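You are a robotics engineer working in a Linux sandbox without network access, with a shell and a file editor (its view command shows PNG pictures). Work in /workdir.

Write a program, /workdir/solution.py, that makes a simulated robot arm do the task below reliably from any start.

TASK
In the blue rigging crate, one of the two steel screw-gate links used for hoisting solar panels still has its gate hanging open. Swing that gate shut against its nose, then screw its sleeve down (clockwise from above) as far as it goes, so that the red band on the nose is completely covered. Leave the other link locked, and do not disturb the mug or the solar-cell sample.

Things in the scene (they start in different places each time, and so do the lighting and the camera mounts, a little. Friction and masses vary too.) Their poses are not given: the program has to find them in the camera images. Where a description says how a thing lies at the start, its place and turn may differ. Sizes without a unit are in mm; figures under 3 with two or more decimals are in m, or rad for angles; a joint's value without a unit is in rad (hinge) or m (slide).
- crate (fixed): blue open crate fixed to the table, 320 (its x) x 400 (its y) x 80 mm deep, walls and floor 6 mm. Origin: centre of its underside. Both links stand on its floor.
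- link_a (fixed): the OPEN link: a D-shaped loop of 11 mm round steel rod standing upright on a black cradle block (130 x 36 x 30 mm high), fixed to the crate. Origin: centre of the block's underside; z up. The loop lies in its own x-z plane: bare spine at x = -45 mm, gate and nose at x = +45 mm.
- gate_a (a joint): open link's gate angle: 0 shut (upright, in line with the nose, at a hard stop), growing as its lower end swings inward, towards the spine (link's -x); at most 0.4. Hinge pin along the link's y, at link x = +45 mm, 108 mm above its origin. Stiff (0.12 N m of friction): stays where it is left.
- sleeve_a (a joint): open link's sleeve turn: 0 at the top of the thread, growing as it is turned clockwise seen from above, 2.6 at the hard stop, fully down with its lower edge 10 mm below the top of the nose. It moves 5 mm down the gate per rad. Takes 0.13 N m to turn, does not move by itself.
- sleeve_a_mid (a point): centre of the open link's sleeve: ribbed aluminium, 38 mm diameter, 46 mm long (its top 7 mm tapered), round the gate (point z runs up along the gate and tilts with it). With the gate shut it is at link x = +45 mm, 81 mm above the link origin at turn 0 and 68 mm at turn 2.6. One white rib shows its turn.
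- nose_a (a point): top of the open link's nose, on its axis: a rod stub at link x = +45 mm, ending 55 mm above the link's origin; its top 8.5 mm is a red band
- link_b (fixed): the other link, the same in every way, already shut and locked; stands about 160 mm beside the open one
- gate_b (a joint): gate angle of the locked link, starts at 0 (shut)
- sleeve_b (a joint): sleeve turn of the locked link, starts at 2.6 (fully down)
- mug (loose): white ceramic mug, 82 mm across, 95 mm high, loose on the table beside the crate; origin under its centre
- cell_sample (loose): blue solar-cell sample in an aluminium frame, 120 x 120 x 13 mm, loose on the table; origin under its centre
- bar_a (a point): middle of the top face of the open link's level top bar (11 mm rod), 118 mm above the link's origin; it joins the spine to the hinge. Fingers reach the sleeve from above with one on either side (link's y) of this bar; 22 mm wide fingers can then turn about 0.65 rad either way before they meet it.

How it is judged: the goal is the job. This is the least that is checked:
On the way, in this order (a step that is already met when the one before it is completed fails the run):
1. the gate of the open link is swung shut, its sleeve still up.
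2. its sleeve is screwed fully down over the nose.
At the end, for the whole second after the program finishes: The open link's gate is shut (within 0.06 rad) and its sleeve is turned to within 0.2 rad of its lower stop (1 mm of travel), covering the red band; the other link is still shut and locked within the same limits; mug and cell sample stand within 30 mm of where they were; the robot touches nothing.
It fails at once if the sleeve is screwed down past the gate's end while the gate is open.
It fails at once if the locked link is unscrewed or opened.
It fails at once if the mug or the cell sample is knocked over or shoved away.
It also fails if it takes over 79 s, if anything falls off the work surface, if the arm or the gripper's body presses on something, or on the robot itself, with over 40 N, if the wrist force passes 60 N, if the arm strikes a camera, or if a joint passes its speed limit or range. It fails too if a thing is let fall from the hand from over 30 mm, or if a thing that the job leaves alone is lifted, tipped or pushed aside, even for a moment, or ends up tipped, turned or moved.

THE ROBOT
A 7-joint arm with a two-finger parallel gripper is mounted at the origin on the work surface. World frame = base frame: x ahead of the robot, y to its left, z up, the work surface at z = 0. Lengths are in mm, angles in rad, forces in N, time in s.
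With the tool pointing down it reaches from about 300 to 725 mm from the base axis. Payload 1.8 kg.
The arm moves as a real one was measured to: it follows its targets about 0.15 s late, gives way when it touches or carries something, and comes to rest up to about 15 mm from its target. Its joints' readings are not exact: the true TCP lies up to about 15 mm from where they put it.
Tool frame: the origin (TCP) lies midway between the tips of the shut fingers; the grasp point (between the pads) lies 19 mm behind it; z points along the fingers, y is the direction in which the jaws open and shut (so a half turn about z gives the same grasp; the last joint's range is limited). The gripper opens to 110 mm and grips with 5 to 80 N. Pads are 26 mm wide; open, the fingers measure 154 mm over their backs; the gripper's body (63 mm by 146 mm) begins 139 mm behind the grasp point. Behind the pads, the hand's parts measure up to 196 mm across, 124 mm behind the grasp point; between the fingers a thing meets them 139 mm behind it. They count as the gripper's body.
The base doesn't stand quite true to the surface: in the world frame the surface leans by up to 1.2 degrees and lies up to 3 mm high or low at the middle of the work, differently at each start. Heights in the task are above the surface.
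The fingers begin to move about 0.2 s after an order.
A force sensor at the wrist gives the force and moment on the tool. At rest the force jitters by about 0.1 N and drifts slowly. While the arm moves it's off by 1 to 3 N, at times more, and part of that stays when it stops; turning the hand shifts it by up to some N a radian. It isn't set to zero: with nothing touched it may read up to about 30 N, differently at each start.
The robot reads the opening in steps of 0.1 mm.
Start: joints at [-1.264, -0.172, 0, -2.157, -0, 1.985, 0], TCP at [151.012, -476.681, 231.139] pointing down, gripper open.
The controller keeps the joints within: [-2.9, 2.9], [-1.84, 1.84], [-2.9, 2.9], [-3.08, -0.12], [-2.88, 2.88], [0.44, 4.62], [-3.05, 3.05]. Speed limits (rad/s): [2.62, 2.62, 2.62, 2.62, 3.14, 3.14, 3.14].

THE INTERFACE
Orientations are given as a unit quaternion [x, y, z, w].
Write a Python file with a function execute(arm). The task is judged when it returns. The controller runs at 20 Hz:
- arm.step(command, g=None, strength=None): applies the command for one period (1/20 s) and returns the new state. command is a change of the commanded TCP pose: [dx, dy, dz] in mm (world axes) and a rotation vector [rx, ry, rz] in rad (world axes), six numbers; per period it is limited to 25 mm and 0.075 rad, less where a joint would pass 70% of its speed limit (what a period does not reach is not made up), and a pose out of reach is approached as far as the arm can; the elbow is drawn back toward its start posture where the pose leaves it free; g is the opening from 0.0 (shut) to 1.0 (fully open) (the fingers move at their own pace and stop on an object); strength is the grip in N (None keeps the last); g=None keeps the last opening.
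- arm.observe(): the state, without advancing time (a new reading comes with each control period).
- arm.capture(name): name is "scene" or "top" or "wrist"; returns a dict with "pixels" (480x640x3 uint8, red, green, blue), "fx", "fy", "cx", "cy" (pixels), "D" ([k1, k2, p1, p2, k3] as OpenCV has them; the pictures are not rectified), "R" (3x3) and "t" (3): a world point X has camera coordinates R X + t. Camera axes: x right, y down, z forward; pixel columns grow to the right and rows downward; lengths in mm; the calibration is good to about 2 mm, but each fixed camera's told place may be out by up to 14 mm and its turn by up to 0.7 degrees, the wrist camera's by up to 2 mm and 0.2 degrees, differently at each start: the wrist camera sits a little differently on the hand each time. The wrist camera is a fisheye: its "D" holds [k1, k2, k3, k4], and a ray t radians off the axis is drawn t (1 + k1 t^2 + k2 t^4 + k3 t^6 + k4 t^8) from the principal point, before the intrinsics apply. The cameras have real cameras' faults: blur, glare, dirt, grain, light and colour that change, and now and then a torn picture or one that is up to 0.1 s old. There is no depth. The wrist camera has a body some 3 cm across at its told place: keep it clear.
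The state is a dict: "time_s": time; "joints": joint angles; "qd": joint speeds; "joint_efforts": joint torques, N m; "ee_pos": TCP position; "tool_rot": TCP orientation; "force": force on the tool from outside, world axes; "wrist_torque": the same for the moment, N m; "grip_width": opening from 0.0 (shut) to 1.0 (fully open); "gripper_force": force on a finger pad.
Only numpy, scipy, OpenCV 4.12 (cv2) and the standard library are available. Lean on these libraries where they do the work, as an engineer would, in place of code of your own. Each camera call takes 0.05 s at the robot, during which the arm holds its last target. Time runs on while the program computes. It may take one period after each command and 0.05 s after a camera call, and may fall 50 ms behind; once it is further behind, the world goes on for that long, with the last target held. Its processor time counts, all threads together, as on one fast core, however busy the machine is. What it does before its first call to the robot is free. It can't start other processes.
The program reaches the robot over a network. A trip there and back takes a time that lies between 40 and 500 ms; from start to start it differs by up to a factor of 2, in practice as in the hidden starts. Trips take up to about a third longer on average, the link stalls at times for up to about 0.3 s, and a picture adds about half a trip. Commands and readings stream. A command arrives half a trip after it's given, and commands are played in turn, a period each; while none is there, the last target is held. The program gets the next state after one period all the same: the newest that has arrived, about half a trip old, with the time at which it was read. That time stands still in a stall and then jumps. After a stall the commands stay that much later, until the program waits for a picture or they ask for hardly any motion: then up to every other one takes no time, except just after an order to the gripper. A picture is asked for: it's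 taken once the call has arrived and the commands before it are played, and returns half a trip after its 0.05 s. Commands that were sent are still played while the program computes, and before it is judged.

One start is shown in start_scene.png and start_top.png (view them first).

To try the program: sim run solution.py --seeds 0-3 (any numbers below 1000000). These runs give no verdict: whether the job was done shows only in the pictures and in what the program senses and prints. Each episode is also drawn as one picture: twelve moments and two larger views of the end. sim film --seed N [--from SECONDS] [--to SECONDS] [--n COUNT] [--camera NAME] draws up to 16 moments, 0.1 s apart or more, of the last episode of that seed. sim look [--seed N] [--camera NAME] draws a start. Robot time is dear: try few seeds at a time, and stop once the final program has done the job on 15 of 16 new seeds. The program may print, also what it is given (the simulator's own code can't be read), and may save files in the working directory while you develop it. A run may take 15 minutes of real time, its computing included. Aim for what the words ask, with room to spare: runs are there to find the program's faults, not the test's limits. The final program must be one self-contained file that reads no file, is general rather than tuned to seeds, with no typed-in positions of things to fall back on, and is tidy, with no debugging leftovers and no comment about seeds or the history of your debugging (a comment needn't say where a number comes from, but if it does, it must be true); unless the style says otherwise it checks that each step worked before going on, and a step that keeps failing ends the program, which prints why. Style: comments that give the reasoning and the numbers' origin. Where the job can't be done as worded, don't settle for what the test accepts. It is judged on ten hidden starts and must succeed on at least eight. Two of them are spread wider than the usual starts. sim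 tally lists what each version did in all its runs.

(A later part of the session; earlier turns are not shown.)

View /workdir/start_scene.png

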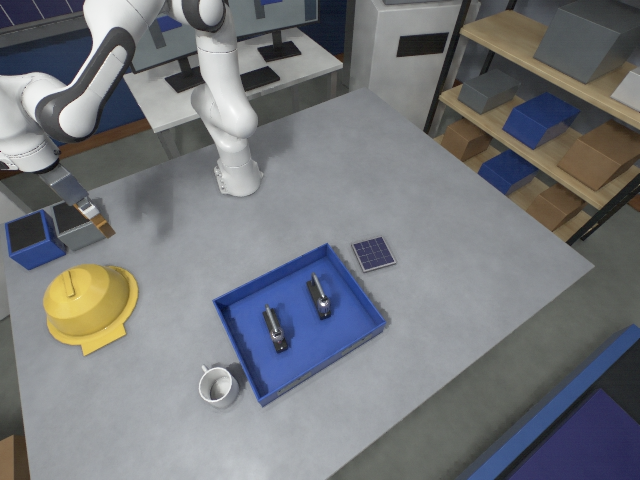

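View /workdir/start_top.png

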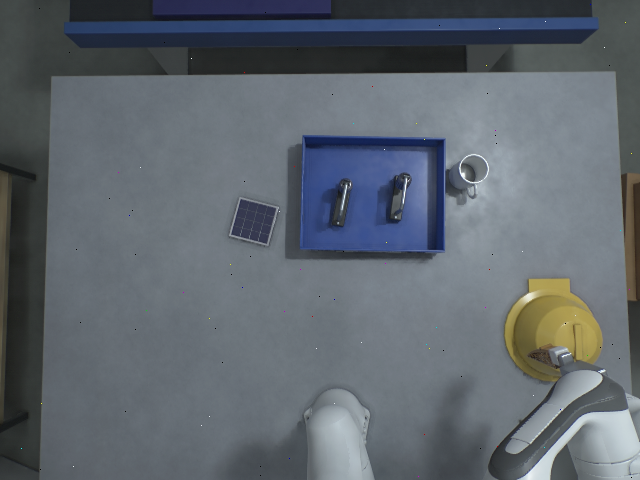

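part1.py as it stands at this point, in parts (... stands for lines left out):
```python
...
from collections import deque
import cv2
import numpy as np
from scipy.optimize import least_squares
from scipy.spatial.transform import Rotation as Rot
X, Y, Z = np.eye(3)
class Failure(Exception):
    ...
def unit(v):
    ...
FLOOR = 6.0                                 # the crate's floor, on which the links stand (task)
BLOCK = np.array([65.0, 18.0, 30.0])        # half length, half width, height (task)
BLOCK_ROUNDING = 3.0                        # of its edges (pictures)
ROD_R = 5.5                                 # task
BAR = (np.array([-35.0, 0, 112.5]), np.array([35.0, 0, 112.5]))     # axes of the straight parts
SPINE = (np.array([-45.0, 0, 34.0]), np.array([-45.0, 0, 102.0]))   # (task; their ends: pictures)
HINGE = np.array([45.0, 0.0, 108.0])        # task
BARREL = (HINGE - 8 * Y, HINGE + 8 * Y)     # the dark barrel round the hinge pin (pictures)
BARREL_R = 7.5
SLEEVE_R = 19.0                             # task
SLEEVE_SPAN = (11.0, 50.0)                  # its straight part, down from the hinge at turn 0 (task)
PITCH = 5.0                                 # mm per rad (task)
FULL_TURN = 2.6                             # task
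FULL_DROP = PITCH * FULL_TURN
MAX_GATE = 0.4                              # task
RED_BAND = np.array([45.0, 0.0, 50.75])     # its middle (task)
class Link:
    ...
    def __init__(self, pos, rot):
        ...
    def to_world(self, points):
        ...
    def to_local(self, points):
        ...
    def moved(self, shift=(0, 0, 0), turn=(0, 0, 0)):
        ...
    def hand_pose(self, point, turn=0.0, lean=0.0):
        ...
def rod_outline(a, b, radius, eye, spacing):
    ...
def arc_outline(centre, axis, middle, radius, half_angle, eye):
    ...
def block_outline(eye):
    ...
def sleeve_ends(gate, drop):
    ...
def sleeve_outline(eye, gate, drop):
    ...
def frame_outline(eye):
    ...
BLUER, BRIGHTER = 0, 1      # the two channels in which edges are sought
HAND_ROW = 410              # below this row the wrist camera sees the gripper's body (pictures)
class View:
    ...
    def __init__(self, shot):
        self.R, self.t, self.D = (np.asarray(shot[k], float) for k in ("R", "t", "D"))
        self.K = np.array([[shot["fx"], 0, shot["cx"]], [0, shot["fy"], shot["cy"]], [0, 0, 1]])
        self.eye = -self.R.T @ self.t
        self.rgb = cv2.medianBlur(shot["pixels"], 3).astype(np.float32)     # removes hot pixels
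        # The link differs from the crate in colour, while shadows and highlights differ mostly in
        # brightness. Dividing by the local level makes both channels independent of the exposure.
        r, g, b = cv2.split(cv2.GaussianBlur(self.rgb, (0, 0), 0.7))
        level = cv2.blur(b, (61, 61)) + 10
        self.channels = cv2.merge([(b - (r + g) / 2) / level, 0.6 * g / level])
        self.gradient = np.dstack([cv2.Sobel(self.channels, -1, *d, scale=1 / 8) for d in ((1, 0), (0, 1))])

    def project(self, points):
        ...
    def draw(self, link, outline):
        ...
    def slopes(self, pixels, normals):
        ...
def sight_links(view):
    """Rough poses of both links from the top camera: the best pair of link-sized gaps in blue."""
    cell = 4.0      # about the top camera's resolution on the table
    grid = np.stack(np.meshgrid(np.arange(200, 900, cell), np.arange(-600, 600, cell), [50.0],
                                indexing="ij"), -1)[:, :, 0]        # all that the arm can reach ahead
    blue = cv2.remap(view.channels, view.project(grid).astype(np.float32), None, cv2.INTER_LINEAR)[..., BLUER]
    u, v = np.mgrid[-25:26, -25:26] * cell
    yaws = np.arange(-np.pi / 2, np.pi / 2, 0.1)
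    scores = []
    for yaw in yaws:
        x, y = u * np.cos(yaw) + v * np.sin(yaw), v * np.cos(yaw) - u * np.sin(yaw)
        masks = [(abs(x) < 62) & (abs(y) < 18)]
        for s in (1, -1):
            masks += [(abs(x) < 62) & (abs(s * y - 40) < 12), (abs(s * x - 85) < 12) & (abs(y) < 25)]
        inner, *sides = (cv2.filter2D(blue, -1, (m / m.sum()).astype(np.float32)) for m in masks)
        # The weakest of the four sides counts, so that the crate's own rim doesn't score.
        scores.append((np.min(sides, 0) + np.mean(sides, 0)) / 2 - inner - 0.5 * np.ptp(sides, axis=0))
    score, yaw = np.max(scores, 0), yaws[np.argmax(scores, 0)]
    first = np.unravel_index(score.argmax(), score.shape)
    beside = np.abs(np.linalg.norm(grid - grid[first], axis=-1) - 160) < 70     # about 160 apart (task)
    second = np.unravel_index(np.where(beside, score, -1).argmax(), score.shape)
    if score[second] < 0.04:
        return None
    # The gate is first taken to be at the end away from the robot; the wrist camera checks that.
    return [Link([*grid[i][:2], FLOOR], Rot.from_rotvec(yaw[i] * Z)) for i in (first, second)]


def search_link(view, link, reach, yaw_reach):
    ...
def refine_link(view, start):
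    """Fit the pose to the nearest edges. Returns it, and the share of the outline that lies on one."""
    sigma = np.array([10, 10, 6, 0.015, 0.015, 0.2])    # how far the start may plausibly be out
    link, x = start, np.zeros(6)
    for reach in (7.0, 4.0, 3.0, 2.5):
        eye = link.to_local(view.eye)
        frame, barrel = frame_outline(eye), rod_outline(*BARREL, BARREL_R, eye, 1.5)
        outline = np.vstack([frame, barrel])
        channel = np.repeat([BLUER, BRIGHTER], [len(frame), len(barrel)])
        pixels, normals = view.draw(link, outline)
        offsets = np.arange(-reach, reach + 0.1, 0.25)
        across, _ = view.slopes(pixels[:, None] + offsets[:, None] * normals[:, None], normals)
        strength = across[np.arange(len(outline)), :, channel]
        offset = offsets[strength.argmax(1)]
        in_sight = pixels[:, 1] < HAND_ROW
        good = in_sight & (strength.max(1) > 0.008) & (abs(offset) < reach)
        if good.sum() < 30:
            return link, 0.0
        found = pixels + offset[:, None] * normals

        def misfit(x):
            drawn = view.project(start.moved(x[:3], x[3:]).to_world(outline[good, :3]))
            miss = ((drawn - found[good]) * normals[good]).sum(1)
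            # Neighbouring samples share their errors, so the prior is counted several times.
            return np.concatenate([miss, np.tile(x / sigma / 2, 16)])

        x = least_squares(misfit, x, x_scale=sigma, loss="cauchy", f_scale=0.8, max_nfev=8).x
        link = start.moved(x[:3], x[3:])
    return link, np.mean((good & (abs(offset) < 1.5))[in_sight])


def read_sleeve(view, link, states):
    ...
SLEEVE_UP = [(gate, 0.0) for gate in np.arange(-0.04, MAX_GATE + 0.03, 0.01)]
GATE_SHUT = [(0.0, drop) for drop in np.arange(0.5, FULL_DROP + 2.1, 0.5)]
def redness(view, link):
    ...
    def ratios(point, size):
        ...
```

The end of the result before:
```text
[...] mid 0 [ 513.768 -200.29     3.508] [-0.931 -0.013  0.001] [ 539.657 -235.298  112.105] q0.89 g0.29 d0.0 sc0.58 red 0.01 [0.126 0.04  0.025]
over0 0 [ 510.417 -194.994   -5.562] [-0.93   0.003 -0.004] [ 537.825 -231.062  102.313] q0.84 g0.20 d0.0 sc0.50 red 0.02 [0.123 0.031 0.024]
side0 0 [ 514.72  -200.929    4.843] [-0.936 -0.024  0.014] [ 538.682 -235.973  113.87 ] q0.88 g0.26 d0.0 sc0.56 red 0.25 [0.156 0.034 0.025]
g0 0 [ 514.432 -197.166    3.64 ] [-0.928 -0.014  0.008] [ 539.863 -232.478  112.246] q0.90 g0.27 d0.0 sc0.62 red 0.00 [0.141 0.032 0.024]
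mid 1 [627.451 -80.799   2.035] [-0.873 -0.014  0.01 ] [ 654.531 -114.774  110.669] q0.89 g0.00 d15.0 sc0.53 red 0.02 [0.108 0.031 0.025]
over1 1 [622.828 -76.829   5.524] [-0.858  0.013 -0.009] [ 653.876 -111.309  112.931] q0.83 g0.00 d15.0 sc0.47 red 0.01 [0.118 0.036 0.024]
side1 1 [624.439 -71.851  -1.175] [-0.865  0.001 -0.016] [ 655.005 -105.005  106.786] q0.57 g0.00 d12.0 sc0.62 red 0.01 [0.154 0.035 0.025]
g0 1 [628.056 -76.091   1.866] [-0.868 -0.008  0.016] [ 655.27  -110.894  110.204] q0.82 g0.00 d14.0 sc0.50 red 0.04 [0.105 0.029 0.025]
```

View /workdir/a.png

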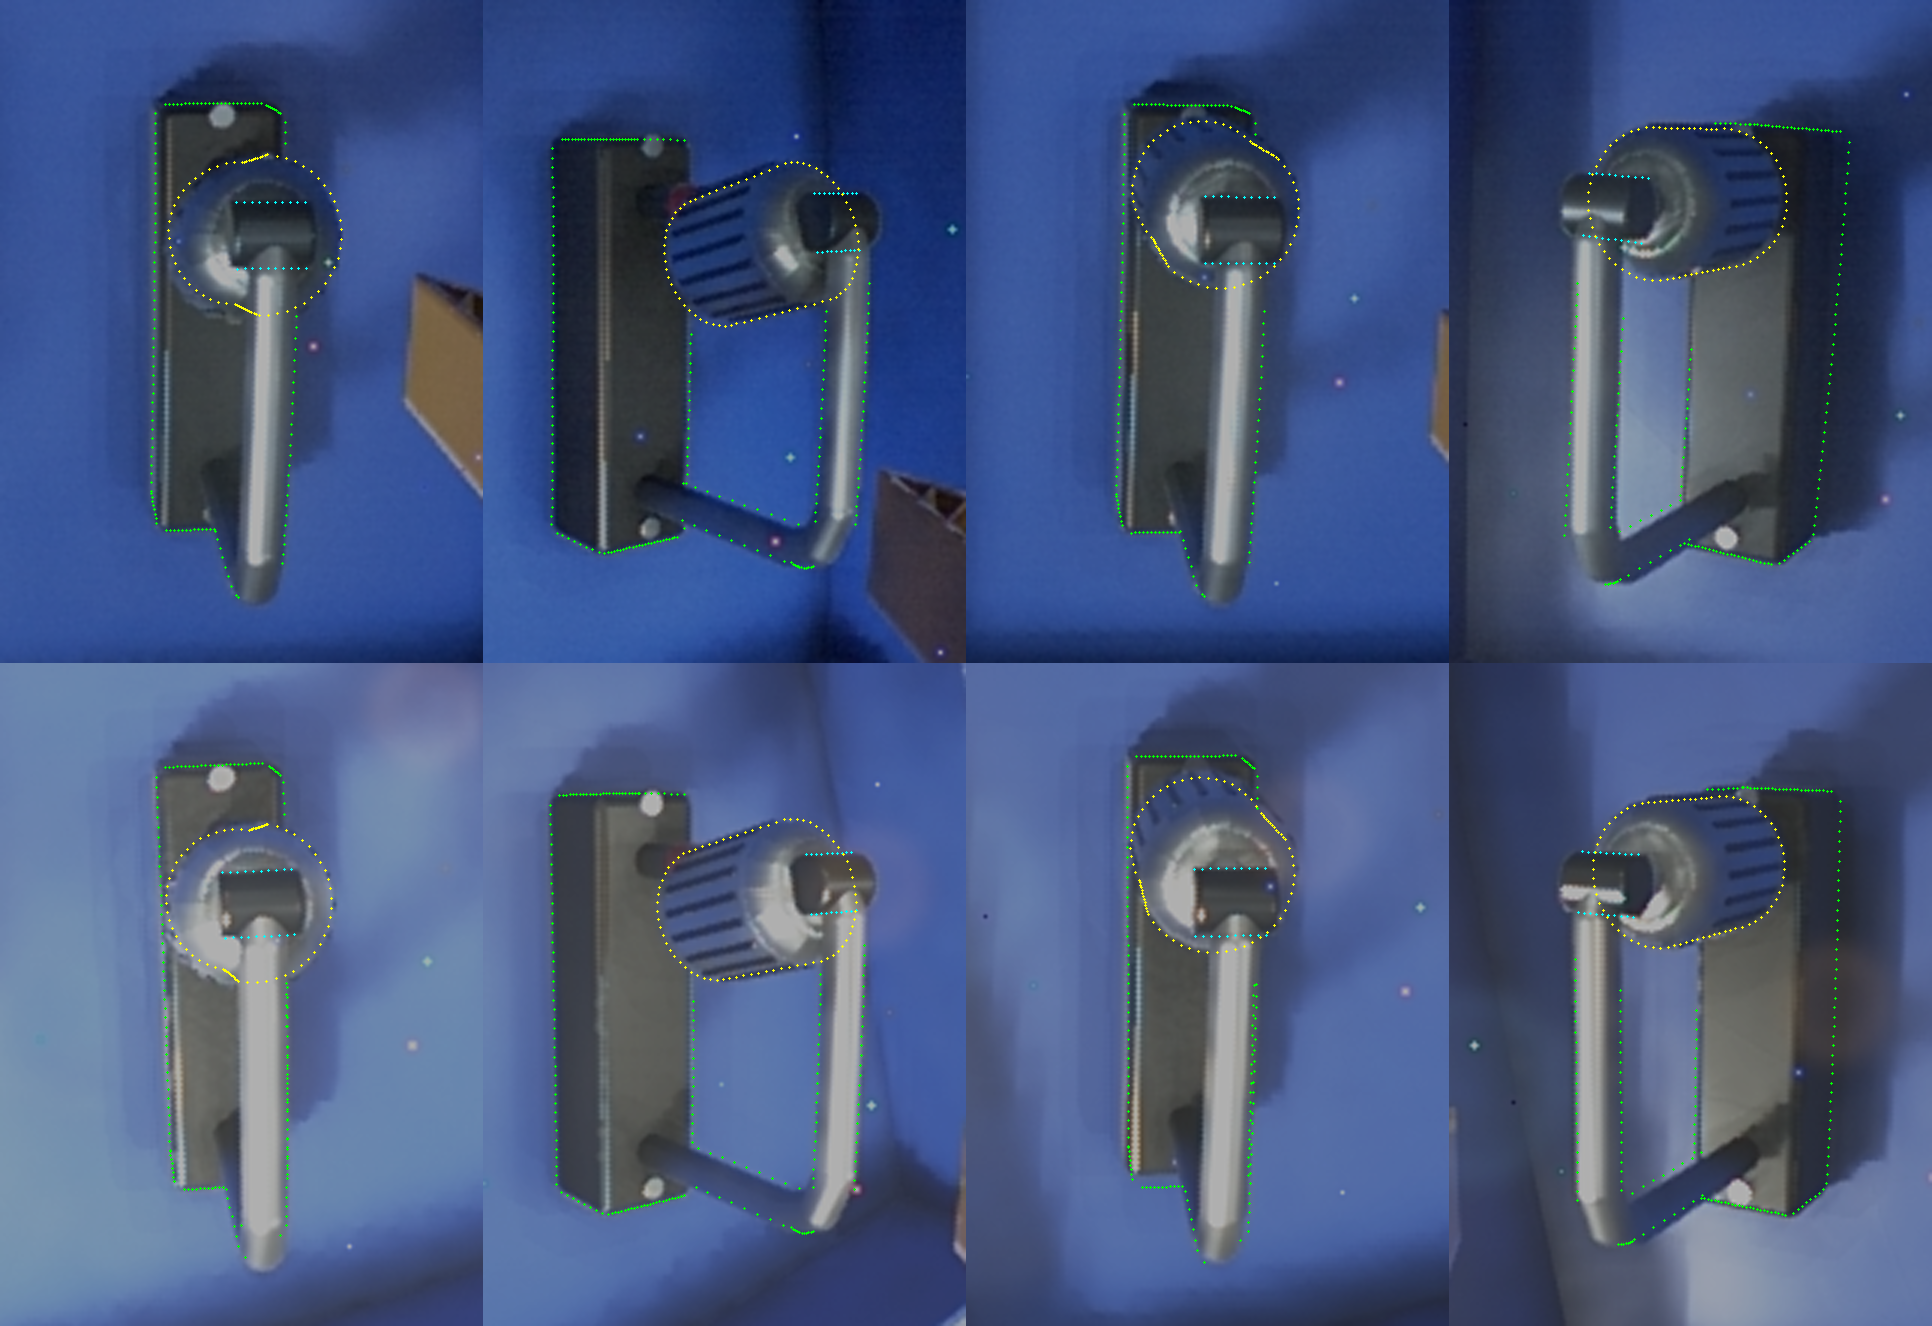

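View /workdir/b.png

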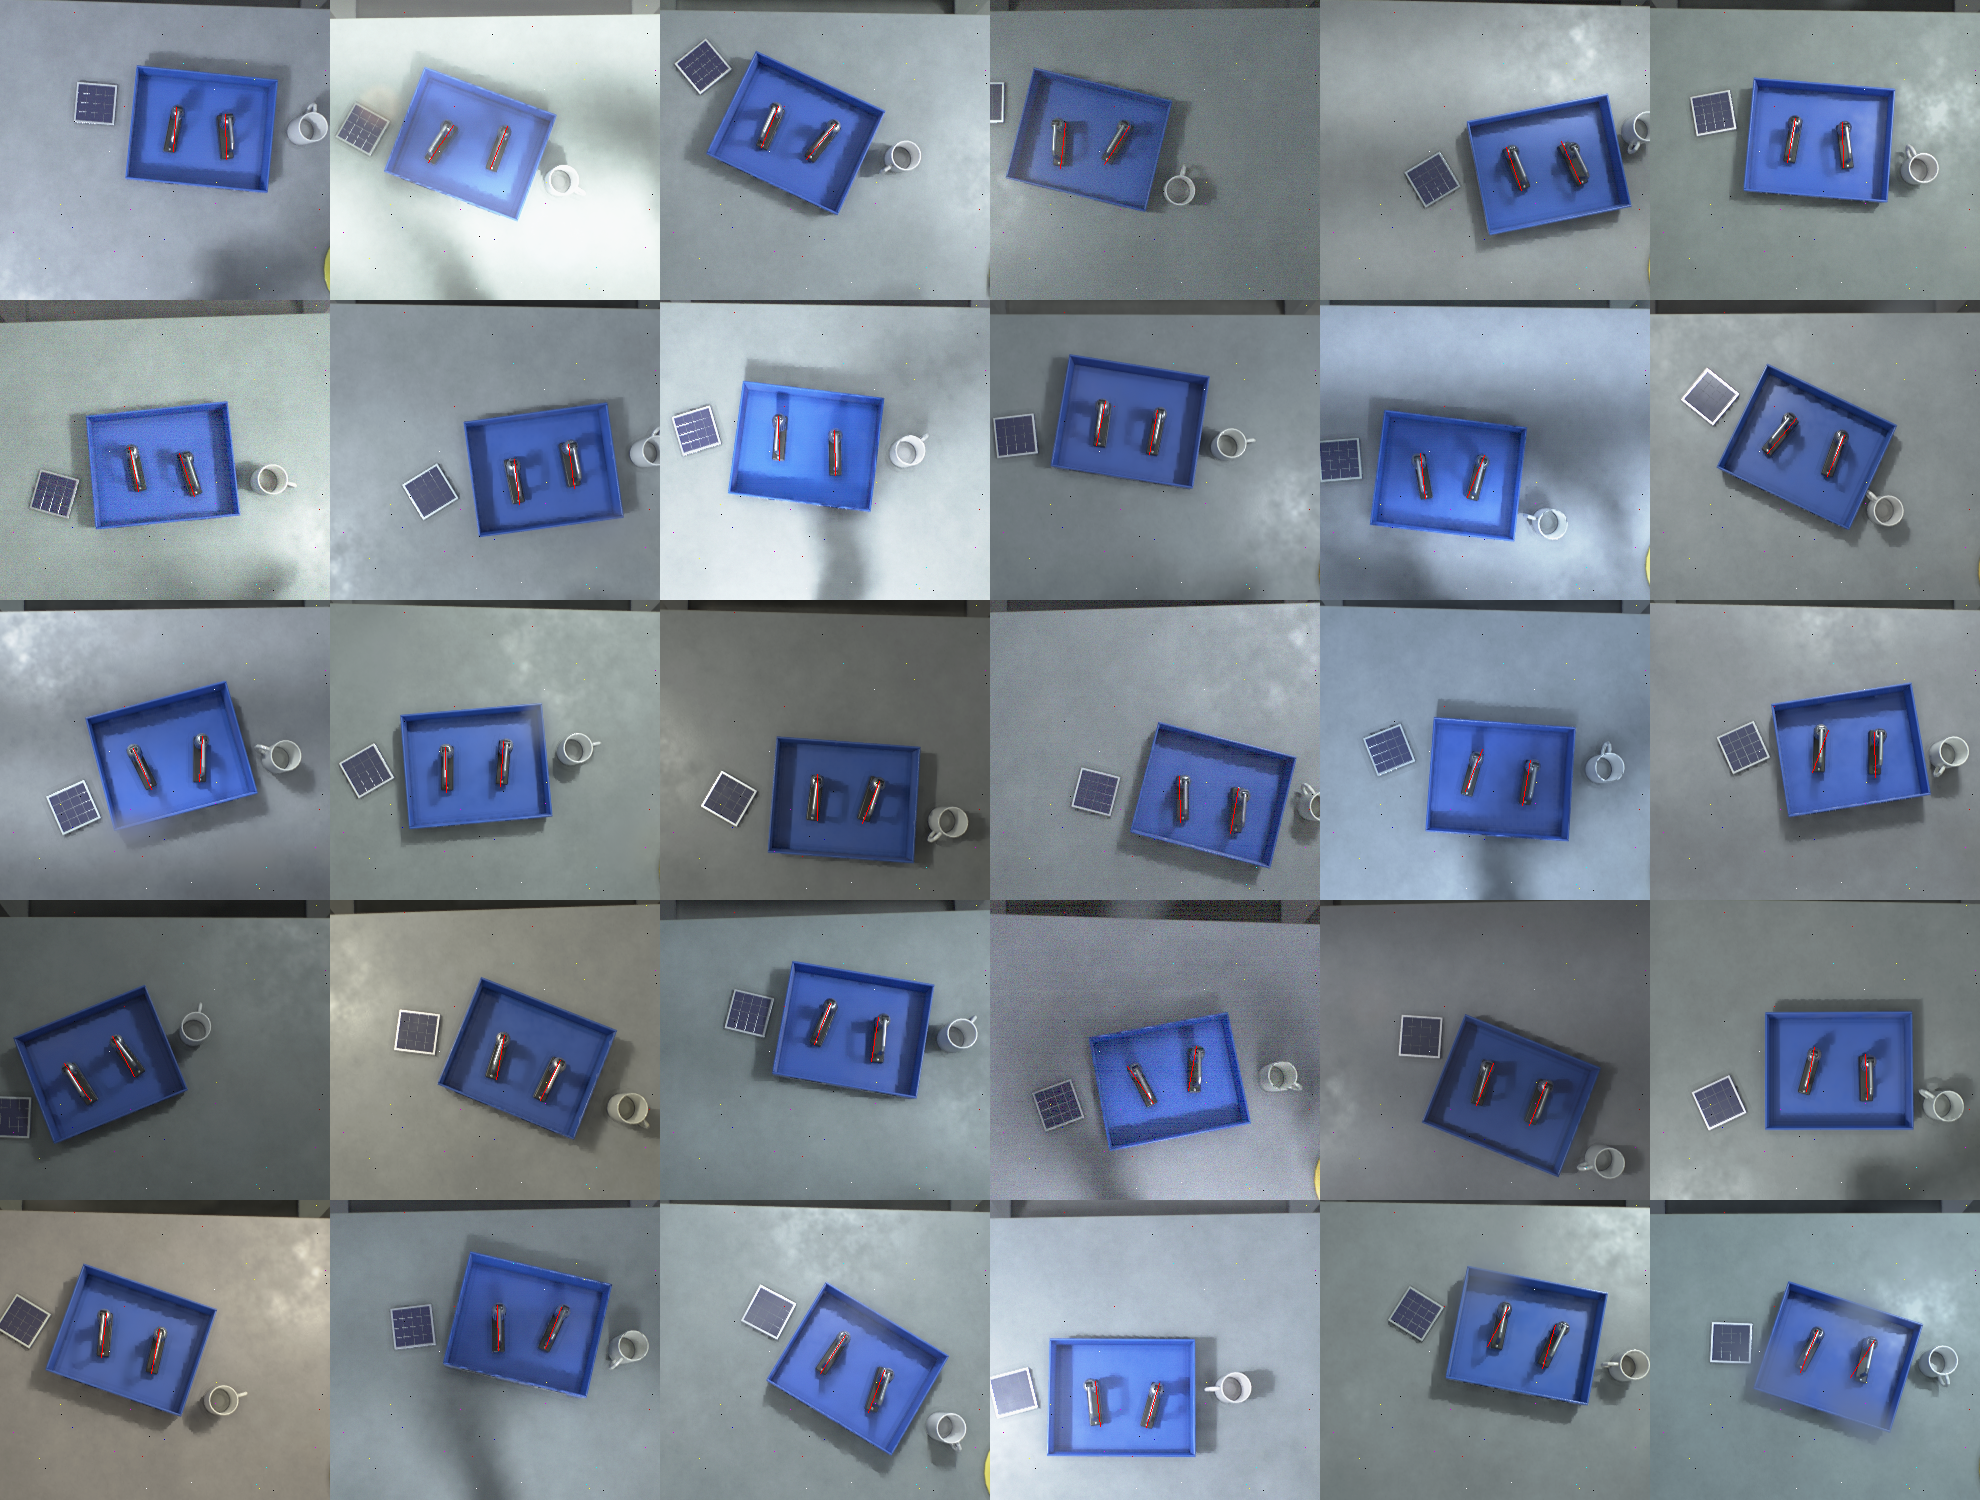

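```bash
cd /workdir; python3 - <<'E'
s=open('part1.py').read()
s=s.replace('''        r, g, b = cv2.split(cv2.GaussianBlur(self.rgb, (0, 0), 0.7))
        level = cv2.blur(b, (61, 61)) + 10
        self.channels = cv2.merge([(b - (r + g) / 2) / level, 0.6 * g / level])
''','''        r, g, b = cv2.split(self.rgb)
        level = cv2.blur(b, (61, 61)) + 10
        channels = cv2.merge([(b - (r + g) / 2) / (0.85 * b + 0.15 * level), 0.6 * g / level])
        self.channels = cv2.GaussianBlur(channels, (0, 0), 0.8)
''').replace(" - inner - 0.5 * np.ptp(sides, axis=0))"," - inner - 0.2 * np.ptp(sides, axis=0))")
open('part1.py','w').write(s)
E
python3 tv.py
```

View /workdir/a.png

```text
[(array([448., 100.,   6.]), np.float64(0.4292036732051052)), (array([528., -40.,   6.]), np.float64(0.32920367320510513))] 0.48861477799999997
mid 0 [546.918 -69.861  10.025] [0.337 0.009 0.005] [590.489 -55.177 117.612] q0.48 g0.42 d0.0 sc0.27 red 0.02 [0.123 0.035 0.023]
over0 0 [541.695 -69.308  -4.606] [ 0.371  0.028 -0.008] [586.109 -51.131 102.099] q0.82 g0.17 d0.0 sc0.52 red -0.02 [0.121 0.034 0.024]
side0 0 [554.078 -70.263   3.172] [ 0.378  0.002 -0.003] [595.967 -53.262 111.085] q0.73 g0.28 d0.0 sc0.58 red 0.53 [0.154 0.036 0.024]
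g0 0 [547.555 -71.702   0.983] [0.374 0.021 0.008] [591.856 -55.249 108.014] q0.66 g0.27 d0.0 sc0.38 red 0.07 [0.149 0.035 0.024]
mid 1 [462.976  77.082  -5.889] [0.459 0.027 0.   ] [505.899  98.283 100.868] q0.72 g0.09 d0.0 sc0.43 red 0.01 [0.099 0.029 0.024]
over1 1 [465.89   77.448  -0.24 ] [ 0.46   0.016 -0.009] [507.349  99.121 107.   ] q0.78 g0.00 d14.0 sc0.42 red 0.03 [0.12  0.032 0.024]
side1 1 [458.628  75.945  -2.652] [ 0.424  0.027 -0.07 ] [499.193 102.556 103.816] q0.61 g0.00 d10.0 sc0.52 red -0.02 [0.147 0.035 0.024]
g0 1 [444.342  70.873  11.098] [ 0.464 -0.001  0.   ] [484.486  90.894 119.156] q0.38 g0.16 d0.0 sc0.18 red 0.06 [0.104 0.034 0.024]
[(array([632., -68.,   6.]), np.float64(-0.8707963267948959)), (array([ 520., -184.,    6.]), np.float64(-0.9707963267948961))] 0.4881270660000001
mid 0 [ 511.26  -200.946   -3.963] [-0.925 -0.006  0.001] [ 537.918 -236.43   104.292] q0.76 g0.25 d0.0 sc0.57 red 0.01 [0.135 0.038 0.026]
over0 0 [ 508.849 -193.766  -10.865] [-0.928  0.009 -0.003] [ 536.687 -230.355   96.723] q0.79 g0.18 d0.0 sc0.46 red 0.02 [0.126 0.035 0.025]
side0 0 [ 510.387 -202.419    0.26 ] [-0.935 -0.015  0.016] [ 534.706 -238.322  108.927] q0.70 g0.24 d0.0 sc0.52 red 0.27 [0.147 0.032 0.024]
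g0 0 [ 512.546 -197.468   -1.769] [-0.923 -0.005  0.01 ] [ 538.556 -233.544  106.449] q0.76 g0.27 d0.0 sc0.62 red -0.01 [0.155 0.036 0.025]
mid 1 [626.99  -78.819  -6.496] [-0.883 -0.005  0.008] [ 654.566 -113.672  101.734] q0.72 g0.00 d15.0 sc0.48 red 0.02 [0.107 0.032 0.024]
over1 1 [621.444 -76.055  -5.075] [-0.859  0.005 -0.001] [ 651.236 -110.482  102.704] q0.72 g0.31 d0.0 sc0.41 red 0.01 [0.122 0.033 0.024]
side1 1 [620.634 -73.965  -3.052] [-0.87   0.006 -0.067] [ 655.558 -104.194  104.445] q0.57 g0.00 d8.0 sc0.56 red -0.03 [0.15  0.035 0.024]
g0 1 [627.213 -75.871  -0.761] [-0.899 -0.004  0.007] [ 654.377 -111.263  107.399] q0.67 g0.00 d9.5 sc0.56 red 0.05 [0.105 0.035 0.024]
```

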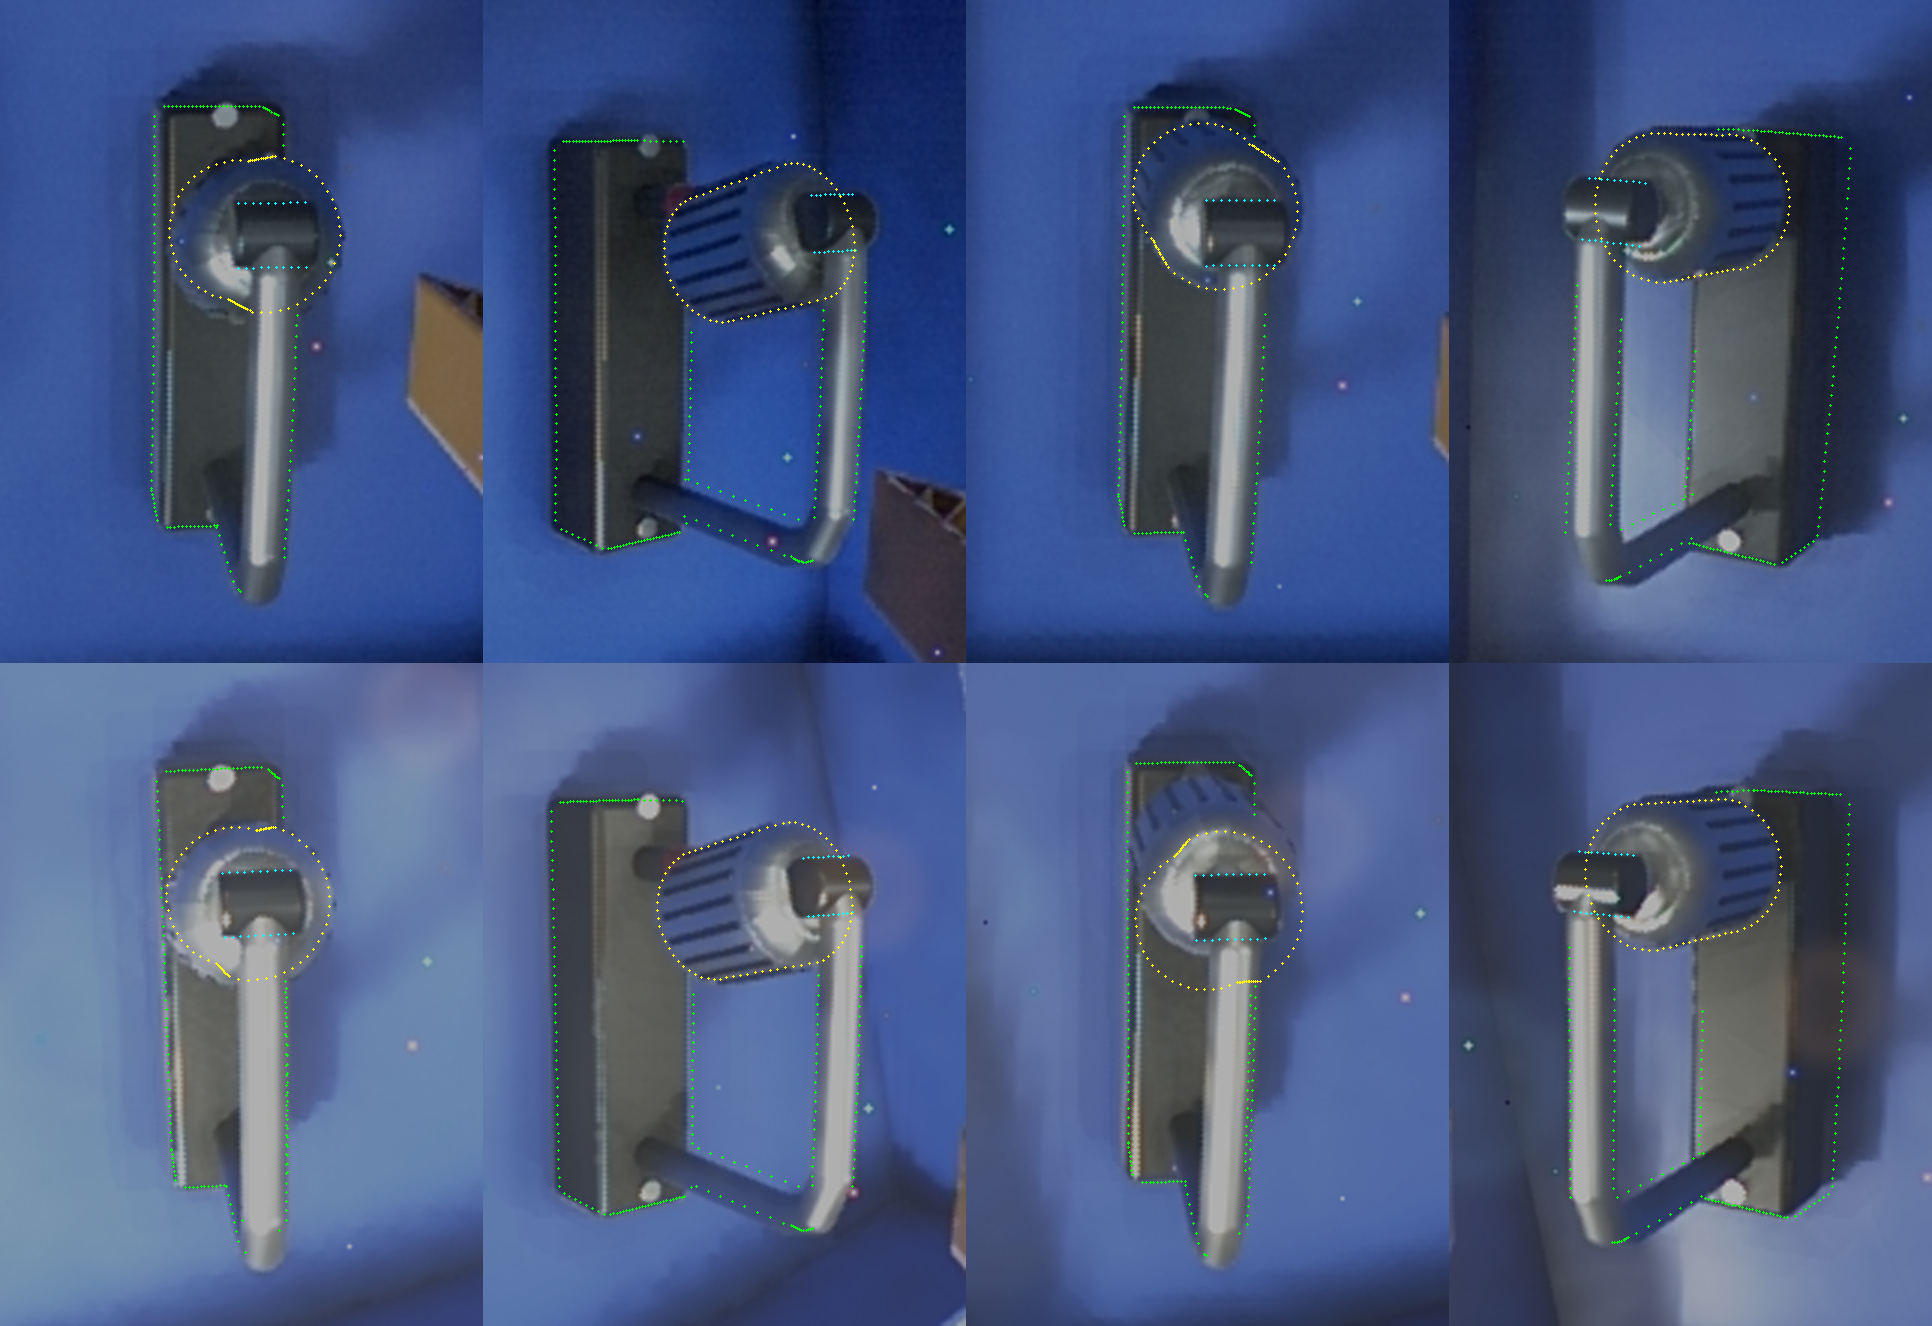

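```bash
cd /workdir; python3 - <<'E'
s=open('part1.py').read()
s=s.replace('''        channels = cv2.merge([(b - (r + g) / 2) / (0.85 * b + 0.15 * level), 0.6 * g / level])
        self.channels = cv2.GaussianBlur(channels, (0, 0), 0.8)
''','''        channels = cv2.merge([(b - (r + g) / 2) / level, 0.6 * g / level])
        self.channels = cv2.GaussianBlur(channels, (0, 0), 0.7)
''')
s=s.replace('''    for reach in (7.0, 4.0, 3.0, 2.5):''','''    for reach in (7.0, 5.0, 4.0, 3.0, 2.5):''')
s=s.replace('''        found = pixels + offset[:, None] * normals
''','''        found = pixels + offset[:, None] * normals
        weight = np.tanh(strength.max(1)[good] / 0.04)      # faint edges are often those of shadows
''')
s=s.replace('''            # Neighbouring samples share their errors, so the prior is counted several times.
            return np.concatenate([miss, np.tile(x / sigma / 2, 16)])

        x = least_squares(misfit, x, x_scale=sigma, loss="cauchy", f_scale=0.8, max_nfev=8).x
''','''            # A Cauchy loss for the edges alone. Neighbouring samples share their errors, so the
            # prior counts double.
            return np.concatenate([weight * np.sign(miss) * np.sqrt(np.log1p(miss ** 2)), 2 * x / sigma])

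        x = least_squares(misfit, x, x_scale=sigma, max_nfev=8).x
''')
open('part1.py','w').write(s)
E
python3 tv.py
cat > part2.py <<'E'


# ---------------------------------------------------------------------------- motion
PERIOD = 0.05
FULL_OPENING = 110.0        # task


class Hand:
    """The arm as a hand that is sent to poses (position, rotation).

    The arm is soft and its joints stick, so it stops some mm and some 0.02 rad short (measured).
    What is commanded is therefore the goal plus a trim, which integrates the remaining error.
    """
    LAG = 7             # periods from a command to the reading that shows it (measured)
    GAIN = 1.6          # 1/s; times the lag it is about 0.5, which settles without ringing

    def __init__(self, arm):
        self.arm, self.state = arm, arm.observe()
        self.goal = self.sent = (self.pos, self.rot)
        self.goals = deque([self.goal] * self.LAG, self.LAG)
        self.states = deque([self.state], 6)
        self.trim = np.zeros(6)
        self.opening, self.strength = FULL_OPENING, 30.0
        self.zero = np.zeros(6)

    @property
    def pos(self):
        return np.asarray(self.state["ee_pos"], float)

    @property
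    def rot(self):
        return Rot.from_quat(self.state["tool_rot"])

    @property
    def width(self):
        return self.state["grip_width"] * FULL_OPENING

    def wrench(self, count=3):
        """Force and moment since the last tare, as the mean of the last readings."""
        recent = list(self.states)[-count:]
        return np.mean([np.r_[s["force"], s["wrist_torque"]] for s in recent], 0) - self.zero

    def tare(self):
        self.zero = self.zero + self.wrench(6)

    def error(self, pose):
        return np.r_[pose[0] - self.pos, (pose[1] * self.rot.inv()).as_rotvec()]

    def step(self, goal=None, gain=0.0):
        """One period. gain scales the trim's integration: a number, or a 6 x 6 matrix to pick axes."""
        self.goal = goal or self.goal
        self.trim += self.GAIN * PERIOD * np.dot(gain, self.error(self.goals[0]))
        self.goals.append(self.goal)
        target = (self.goal[0] + self.trim[:3], Rot.from_rotvec(self.trim[3:]) * self.goal[1])
        command = np.r_[target[0] - self.sent[0], (target[1] * self.sent[1].inv()).as_rotvec()]
        self.sent = target
        self.state = self.arm.step(command, self.opening / FULL_OPENING, self.strength)
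        self.states.append(self.state)

    def wait(self, seconds):
        for _ in range(round(seconds / PERIOD)):
            self.step()

    def move(self, pose, speed=200.0, spin=0.8, guard=None):
        """Go straight to pose, easing in and out. The peak rates are 1.5 times the given ones.
        With a guard (N), stop at an unexpected force."""
        start, turn = self.goal, (pose[1] * self.goal[1].inv()).as_rotvec()
        seconds = max(np.linalg.norm(pose[0] - start[0]) / speed, np.linalg.norm(turn) / spin, 0.25)
        for a in np.linspace(0, 1, int(seconds / PERIOD) + 2)[1:]:
            a = a * a * (3 - 2 * a)
            self.step((start[0] + a * (pose[0] - start[0]), Rot.from_rotvec(a * turn) * start[1]))
            if guard and np.linalg.norm(self.wrench()[:3]) > guard:
                self.move(start)
                raise Failure("the hand met something on its way")

    def settle(self, tolerance, timeout=3.0):
        """Trim until the hand rests within tolerance (mm) of the goal; 0.02 rad counts as 1 mm."""
        self.wait(self.LAG * PERIOD)
        for _ in range(round(timeout / PERIOD)):
            miss = np.linalg.norm(self.error(self.goal) * [1, 1, 0.5, 50, 50, 50])
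            still = np.linalg.norm(self.pos - self.states[0]["ee_pos"]) < 0.4 * tolerance
            if miss < tolerance and still:
                break
            self.step(gain=1.0)
        return miss

    def set_opening(self, opening):
        """Move the fingers and wait until they have stopped; returns the width."""
        self.opening = opening
        self.wait(0.55)     # they start after 0.2 s (task), and the news takes a round trip
        for _ in range(20):
            if abs(self.state["grip_width"] - self.states[-4]["grip_width"]) * FULL_OPENING < 0.3:
                break
            self.step()
        return self.width

    def look(self, camera="wrist"):
        return View(self.arm.capture(camera))


# ---------------------------------------------------------------------------- the job
GOOD_FIT = 0.6              # share of the outline on an edge
GOOD_SLEEVE = 0.35


def locate(hand, link, reach, yaw_reach):
    """Fit the link in a wrist picture; a torn or blurred picture is taken again."""
    for _ in range(3):
        view = hand.look()
        fitted, quality = refine_link(view, search_link(view, link, reach, yaw_reach))
        if quality > GOOD_FIT:
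            return fitted, view
        hand.wait(0.2)
    raise Failure("the wrist camera can't make out the link")


def slanted_pose(link, side):
    """The camera looks at the nose from the side, about 40 degrees off the vertical. The fingertips
    stay 50 mm above the links, and below the link in the picture."""
    return link.hand_pose([-20, side * 120, 170], lean=-side * 0.55)


def easier_side(links):
    """The side from which the wrist, 330 mm behind the fingertips, stays nearest to mid reach."""
    def strain(side):
        wrists = [pos - 330 * rot.apply(Z) for pos, rot in (slanted_pose(link, side) for link in links)]
        return max(abs(np.hypot(*wrist[:2]) - 530) for wrist in wrists)
    return min((1, -1), key=strain)


def inspect(hand, link, side, reach, yaw_reach):
    """Look at a link from the side. Returns its pose, gate angle, sleeve drop and the nose's redness."""
    hand.move(slanted_pose(link, side), speed=280)
    hand.settle(12.0)
    link, view = locate(hand, link, reach, yaw_reach)
    gate, drop, score = read_sleeve(view, link, SLEEVE_UP + GATE_SHUT)
    red = redness(view, link)
    print(f"link at {link.pos.round()}: gate {gate:.2f} rad, sleeve {drop:.1f} mm down, red {red:.2f}", score)
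    return link, gate, drop, red


def find_open_link(hand):
    for _ in range(3):
        links = sight_links(hand.look("top"))
        if links:
            break
    else:
        raise Failure("the top camera doesn't show two links in the crate")
    links.sort(key=lambda link: np.linalg.norm(link.pos - hand.pos))
    side = easier_side(links)
    hand.opening = 20.0     # narrow fingers hide less and hang less low when the hand leans
    seen = [inspect(hand, link, side, 56, 0.24) for link in links]
    # Each of the three signs is scaled to about 1 for an open link and 0 for a locked one.
    signs = [gate / 0.25 + (1 - drop / FULL_DROP) + red / 0.3 for _, gate, drop, red in seen]
    if abs(signs[0] - signs[1]) < 0.8:
        raise Failure("can't tell the open link from the locked one")
    return seen[int(np.argmax(signs))][0], side


PUSH_START = np.array([-12.0, 0.0, 60.0])


def straddle(hand, link):
    hand.move(link.hand_pose([PUSH_START[0], 0, 160]))
    hand.opening = FULL_OPENING
    hand.settle(12.0)
    link, _ = locate(hand, link, 24, 0.08)
    hand.tare()
    hand.move(link.hand_pose(PUSH_START), speed=90, guard=12.0)
    hand.settle(3.0)
    return locate(hand, link, 12, 0.04)[0]


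def along(link, *gains):
    """A gain matrix for Hand.step, from gains for the link's x, y, z and for turns about them."""
    axes = np.kron(np.eye(2), link.rot.as_matrix())
    return axes @ np.diag(gains) @ axes.T


def shut_gate(hand, link):
    hand.move(link.hand_pose(PUSH_START))
    hand.settle(2.0)
    hand.set_opening(24.0)
    hand.tare()
    out = link.rot.apply(X)
    for x in np.arange(PUSH_START[0], 45.0, 14.0 * PERIOD):
        hand.step(link.hand_pose([x, 0, PUSH_START[2]]), along(link, 0, 1, 1, 1, 1, 1))
        if -hand.wrench()[:3] @ out > 10.0:
            break
    hand.wait(0.4)
    print("push", link.to_local(hand.pos), x, link.rot.inv().apply(hand.wrench()[:3]))
    hand.move(link.hand_pose([8, 0, PUSH_START[2]]), speed=60)
    hand.set_opening(FULL_OPENING)
    hand.move(link.hand_pose([25, 0, PUSH_START[2]]))
    hand.settle(4.0)
    link, view = locate(hand, link, 12, 0.04)
    print("gate", read_sleeve(view, link, SLEEVE_UP))
    return link


SWING = 0.5
CLEAR = 64.0


def stroke(hand, link, turned):
    def pose(angle, done):
        return link.hand_pose([HINGE[0], 0, 60.0 - PITCH * min(turned + done, FULL_TURN)], turn=angle)

    def heading():
        x = (link.rot.inv() * hand.rot).apply(X)
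        return np.arctan2(x[1], x[0])

    hand.opening = CLEAR
    hand.move(pose(SWING, 0), speed=60, spin=0.9)
    miss = hand.settle(1.5)
    hand.tare()
    width = hand.set_opening(0.0)
    print("grip", miss, width, link.to_local(hand.pos), link.rot.inv().apply(hand.wrench()[:3]))
    press = link.rot.apply(-5.0 * X)

    def comply():
        hand.trim[:3] += 0.8 * PERIOD * (hand.wrench()[:3] - press)

    for _ in range(12):
        comply()
        hand.step()
    start, stopped = heading(), False
    angles = list(np.arange(SWING, -SWING, -0.5 * PERIOD)) + [-SWING] * 9
    for angle in angles:
        comply()
        hand.step(pose(angle, SWING - angle))
        torque = -hand.wrench()[3:] @ hand.rot.apply(Z)
        if torque > 0.4:
            stopped = True
            break
    hand.wait(0.2)
    done = start - heading()
    print("stroke", start, done, stopped, torque, link.to_local(hand.pos), link.rot.inv().apply(hand.wrench()[:3]))
    hand.set_opening(CLEAR)
    return done, stopped


def screw_down(hand, link):
    turned = 0.0
    for _ in range(5):
        done, stopped = stroke(hand, link, turned)
        turned += done
        if stopped:
            break
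    print("turned", turned)


def execute(arm):
    cv2.setNumThreads(1)
    hand = Hand(arm)
    try:
        link, side = find_open_link(hand)
        link = straddle(hand, link)
        link = shut_gate(hand, link)
        screw_down(hand, link)
        hand.move(link.hand_pose([HINGE[0], 0, 55]))
        hand.move(link.hand_pose([HINGE[0], 0, 165]), speed=120)
        hand.opening = 20.0
        inspect(hand, link, side, 24, 0.08)
    except Failure as why:
        print("Stopped:", why)
E
cat > devtail.py <<'E'


import pickle as _pk
np.set_printoptions(precision=2, suppress=True, linewidth=200)
_exec, _refine, _print = execute, refine_link, print
_D = dict(log=[], fits=[], shots=[], prints=[])
class _Arm:
    def __init__(s, a): s.a = a; s.p = np.array(a.observe()['ee_pos']); s.r = Rot.from_quat(a.observe()['tool_rot'])
    def observe(s): return s.a.observe()
    def step(s, c, g=None, strength=None):
        st = s.a.step(c, g, strength); s.p = s.p + c[:3]; s.r = Rot.from_rotvec(c[3:]) * s.r
        _D['log'].append(dict(st, cp=s.p, cr=s.r.as_quat(), g=g)); return st
    def capture(s, n):
        c = s.a.capture(n); _D['shots'].append((n, c, s.a.observe())); return c
_search = search_link
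def search_link(view, link, reach, yaw_reach):
    _D['prior'] = (link.pos, link.rot.as_quat(), reach, yaw_reach); return _search(view, link, reach, yaw_reach)
def refine_link(view, start):
    l, q = _refine(view, start); _D['fits'].append((len(_D['shots']) - 1, _D['prior'], l.pos, l.rot.as_quat(), q))
    print('  fit', l.to_world(np.array([45., 0, 75])), l.rot.as_euler('ZYX') * 100, 'q%.2f' % q); return l, q
def print(*a):
    t = _D['log'][-1]['time_s'] if _D['log'] else 0; _D['prints'].append((t, a)); _print('%5.1f' % t, *[round(float(x), 2) if isinstance(x, float) else x for x in a])
def execute(arm):
    try: _exec(_Arm(arm))
    finally:
        n = 'data/r_%d.pkl' % (abs(_D['shots'][0][1]['t'][0]) * 100); _print(n); _pk.dump(_D, open(n, 'wb'))
E
cat part1.py part2.py devtail.py > dev.py; sim run dev.py --seeds 1
```

```text
[(array([452.,  96.,   6.]), np.float64(0.4292036732051052)), (array([528., -40.,   6.]), np.float64(0.32920367320510513))] 0.47016636200000006
mid 0 [546.751 -70.071   8.479] [ 0.373  0.011 -0.016] [589.148 -51.673 115.964] q0.81 g0.28 d0.0 sc0.63 red 0.01 [0.115 0.044 0.024]
over0 0 [543.369 -69.193   1.115] [ 0.37   0.022 -0.018] [586.856 -50.284 108.075] q0.92 g0.19 d0.0 sc0.54 red -0.02 [0.123 0.041 0.025]
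side0 0 [552.806 -65.103   7.489] [0.369 0.001 0.   ] [594.888 -48.857 115.443] q0.92 g0.30 d0.0 sc0.64 red 0.52 [0.155 0.043 0.023]
g0 0 [547.147 -67.161   8.015] [ 0.376  0.011 -0.013] [589.625 -48.884 115.489] q0.93 g0.29 d0.0 sc0.70 red 0.26 [0.137 0.045 0.023]
mid 1 [466.112  76.143   4.979] [ 0.46   0.012 -0.001] [507.524  96.789 112.44 ] q0.84 g-0.02 d0.0 sc0.57 red 0.01 [0.095 0.039 0.023]
over1 1 [466.184  77.2     2.308] [ 0.455  0.017 -0.014] [507.6    99.107 109.517] q0.93 g0.00 d13.0 sc0.47 red 0.04 [0.116 0.04  0.023]
side1 1 [460.533  76.904   6.   ] [ 0.464  0.019 -0.012] [502.044  99.159 113.101] q0.62 g0.00 d12.5 sc0.70 red -0.00 [0.138 0.043 0.024]
g0 1 [465.455  79.544   2.652] [0.459 0.011 0.001] [506.913  99.89  110.152] q0.78 g0.00 d9.0 sc0.62 red 0.00 [0.106 0.042 0.024]
[(array([ 516., -188.,    6.]), np.float64(-0.9707963267948961)), (array([628., -72.,   6.]), np.float64(-0.8707963267948959))] 0.4610412369999999
mid 0 [ 513.735 -200.228    3.426] [-0.932 -0.011  0.001] [ 539.74  -235.46   111.922] q0.89 g0.29 d0.0 sc0.57 red 0.01 [0.123 0.045 0.024]
over0 0 [ 510.648 -195.216   -4.46 ] [-0.93   0.003 -0.005] [ 538.146 -231.184  103.425] q0.84 g0.20 d0.0 sc0.50 red 0.02 [0.127 0.04  0.025]
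side0 0 [ 514.372 -200.92     4.334] [-0.936 -0.021  0.016] [ 538.345 -236.338  113.238] q0.89 g0.26 d0.0 sc0.56 red 0.25 [0.156 0.043 0.024]
g0 0 [ 514.395 -197.136    3.504] [-0.928 -0.013  0.008] [ 539.86  -232.533  112.075] q0.90 g0.27 d0.0 sc0.62 red 0.00 [0.145 0.05  0.024]
mid 1 [627.299 -80.535   1.164] [-0.872 -0.012  0.009] [ 654.673 -114.638  109.684] q0.89 g0.00 d15.0 sc0.51 red 0.02 [0.101 0.043 0.024]
over1 1 [622.53  -76.864   1.464] [-0.859  0.006 -0.006] [ 652.802 -111.053  109.185] q0.83 g0.00 d15.0 sc0.47 red 0.01 [0.124 0.046 0.025]
side1 1 [624.355 -72.388  -0.289] [-0.859 -0.002 -0.015] [ 654.83  -105.302  107.772] q0.57 g0.00 d12.0 sc0.63 red 0.01 [0.152 0.045 0.024]
g0 1 [628.023 -76.032   1.762] [-0.866 -0.007  0.016] [ 655.375 -110.83   110.067] q0.79 g0.00 d14.5 sc0.48 red 0.05 [0.106 0.042 0.024]
seed 1: ran (52.06 s, 1.42 s of it while the program computed)
  peaks (forces smoothed over 0.04 s; joint_speed as a share of its limit): {'wrist_N': 14.42, 'joint_speed': 0.58}
  printed:
      3.5   fit [595.23 -49.26  83.48] [37.11  0.26  0.79] q0.94
      3.5 link at [553. -65.   9.]: gate 0.24 rad, sleeve 0.0 mm down, red 0.46 0.6259711
      5.2   fit [514.95 100.69  84.12] [45.15 -0.25  0.32] q0.93
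      5.2 link at [475.  81.   9.]: gate 0.00 rad, sleeve 13.5 mm down, red -0.31 0.73765236
      7.8   fit [588.19 -48.74  81.83] [37.68  0.88 -0.61] q0.91
     10.9   fit [587.73 -44.53  80.6 ] [38.47  1.44 -1.31] q0.87
     17.4 push [21.01 -1.93 57.76] 43.3 [-12.03  -5.11  -6.  ]
     20.9   fit [585.31 -46.67  74.92] [38.68  2.75 -1.21] q0.84
     20.9 gate (np.float64(0.24000000000000002), 0.0, np.float32(0.44913578))
     25.2 grip 1.45 35.03 [46.21 -2.5  59.28] [ 3.39 -1.6  -4.2 ]
     28.5 stroke 0.51 0.97 False 0.13 [46.25 -1.37 54.33] [-2.06  0.59  0.25]
     34.6 grip 0.75 35.23 [47.65 -1.5  56.41] [ 0.67 -2.56  0.57]
     37.9 stroke 0.5 0.96 False 0.15 [48.   -1.32 51.66] [-2.59 -0.4   0.54]
     44.0 grip 1.91 35.03 [44.36 -2.72 51.09] [ 2.55 -2.76 -3.43]
     46.5 stroke 0.49 0.69 True 0.56 [44.91 -1.53 48.25] [-1.56  0.96  0.65]
     47.4 turned 2.63
     50.2   fit [595.73 -48.05  84.19] [37.22 -0.15  0.21] q0.92
     50.2 link at [554. -64.   9.]: gate 0.00 rad, sleeve 13.0 mm down, red -0.31 0.6272539
    data/r_7808.pkl
seed 1 drawn, picture: /workdir/pics/film_6_1.png
1 run
```

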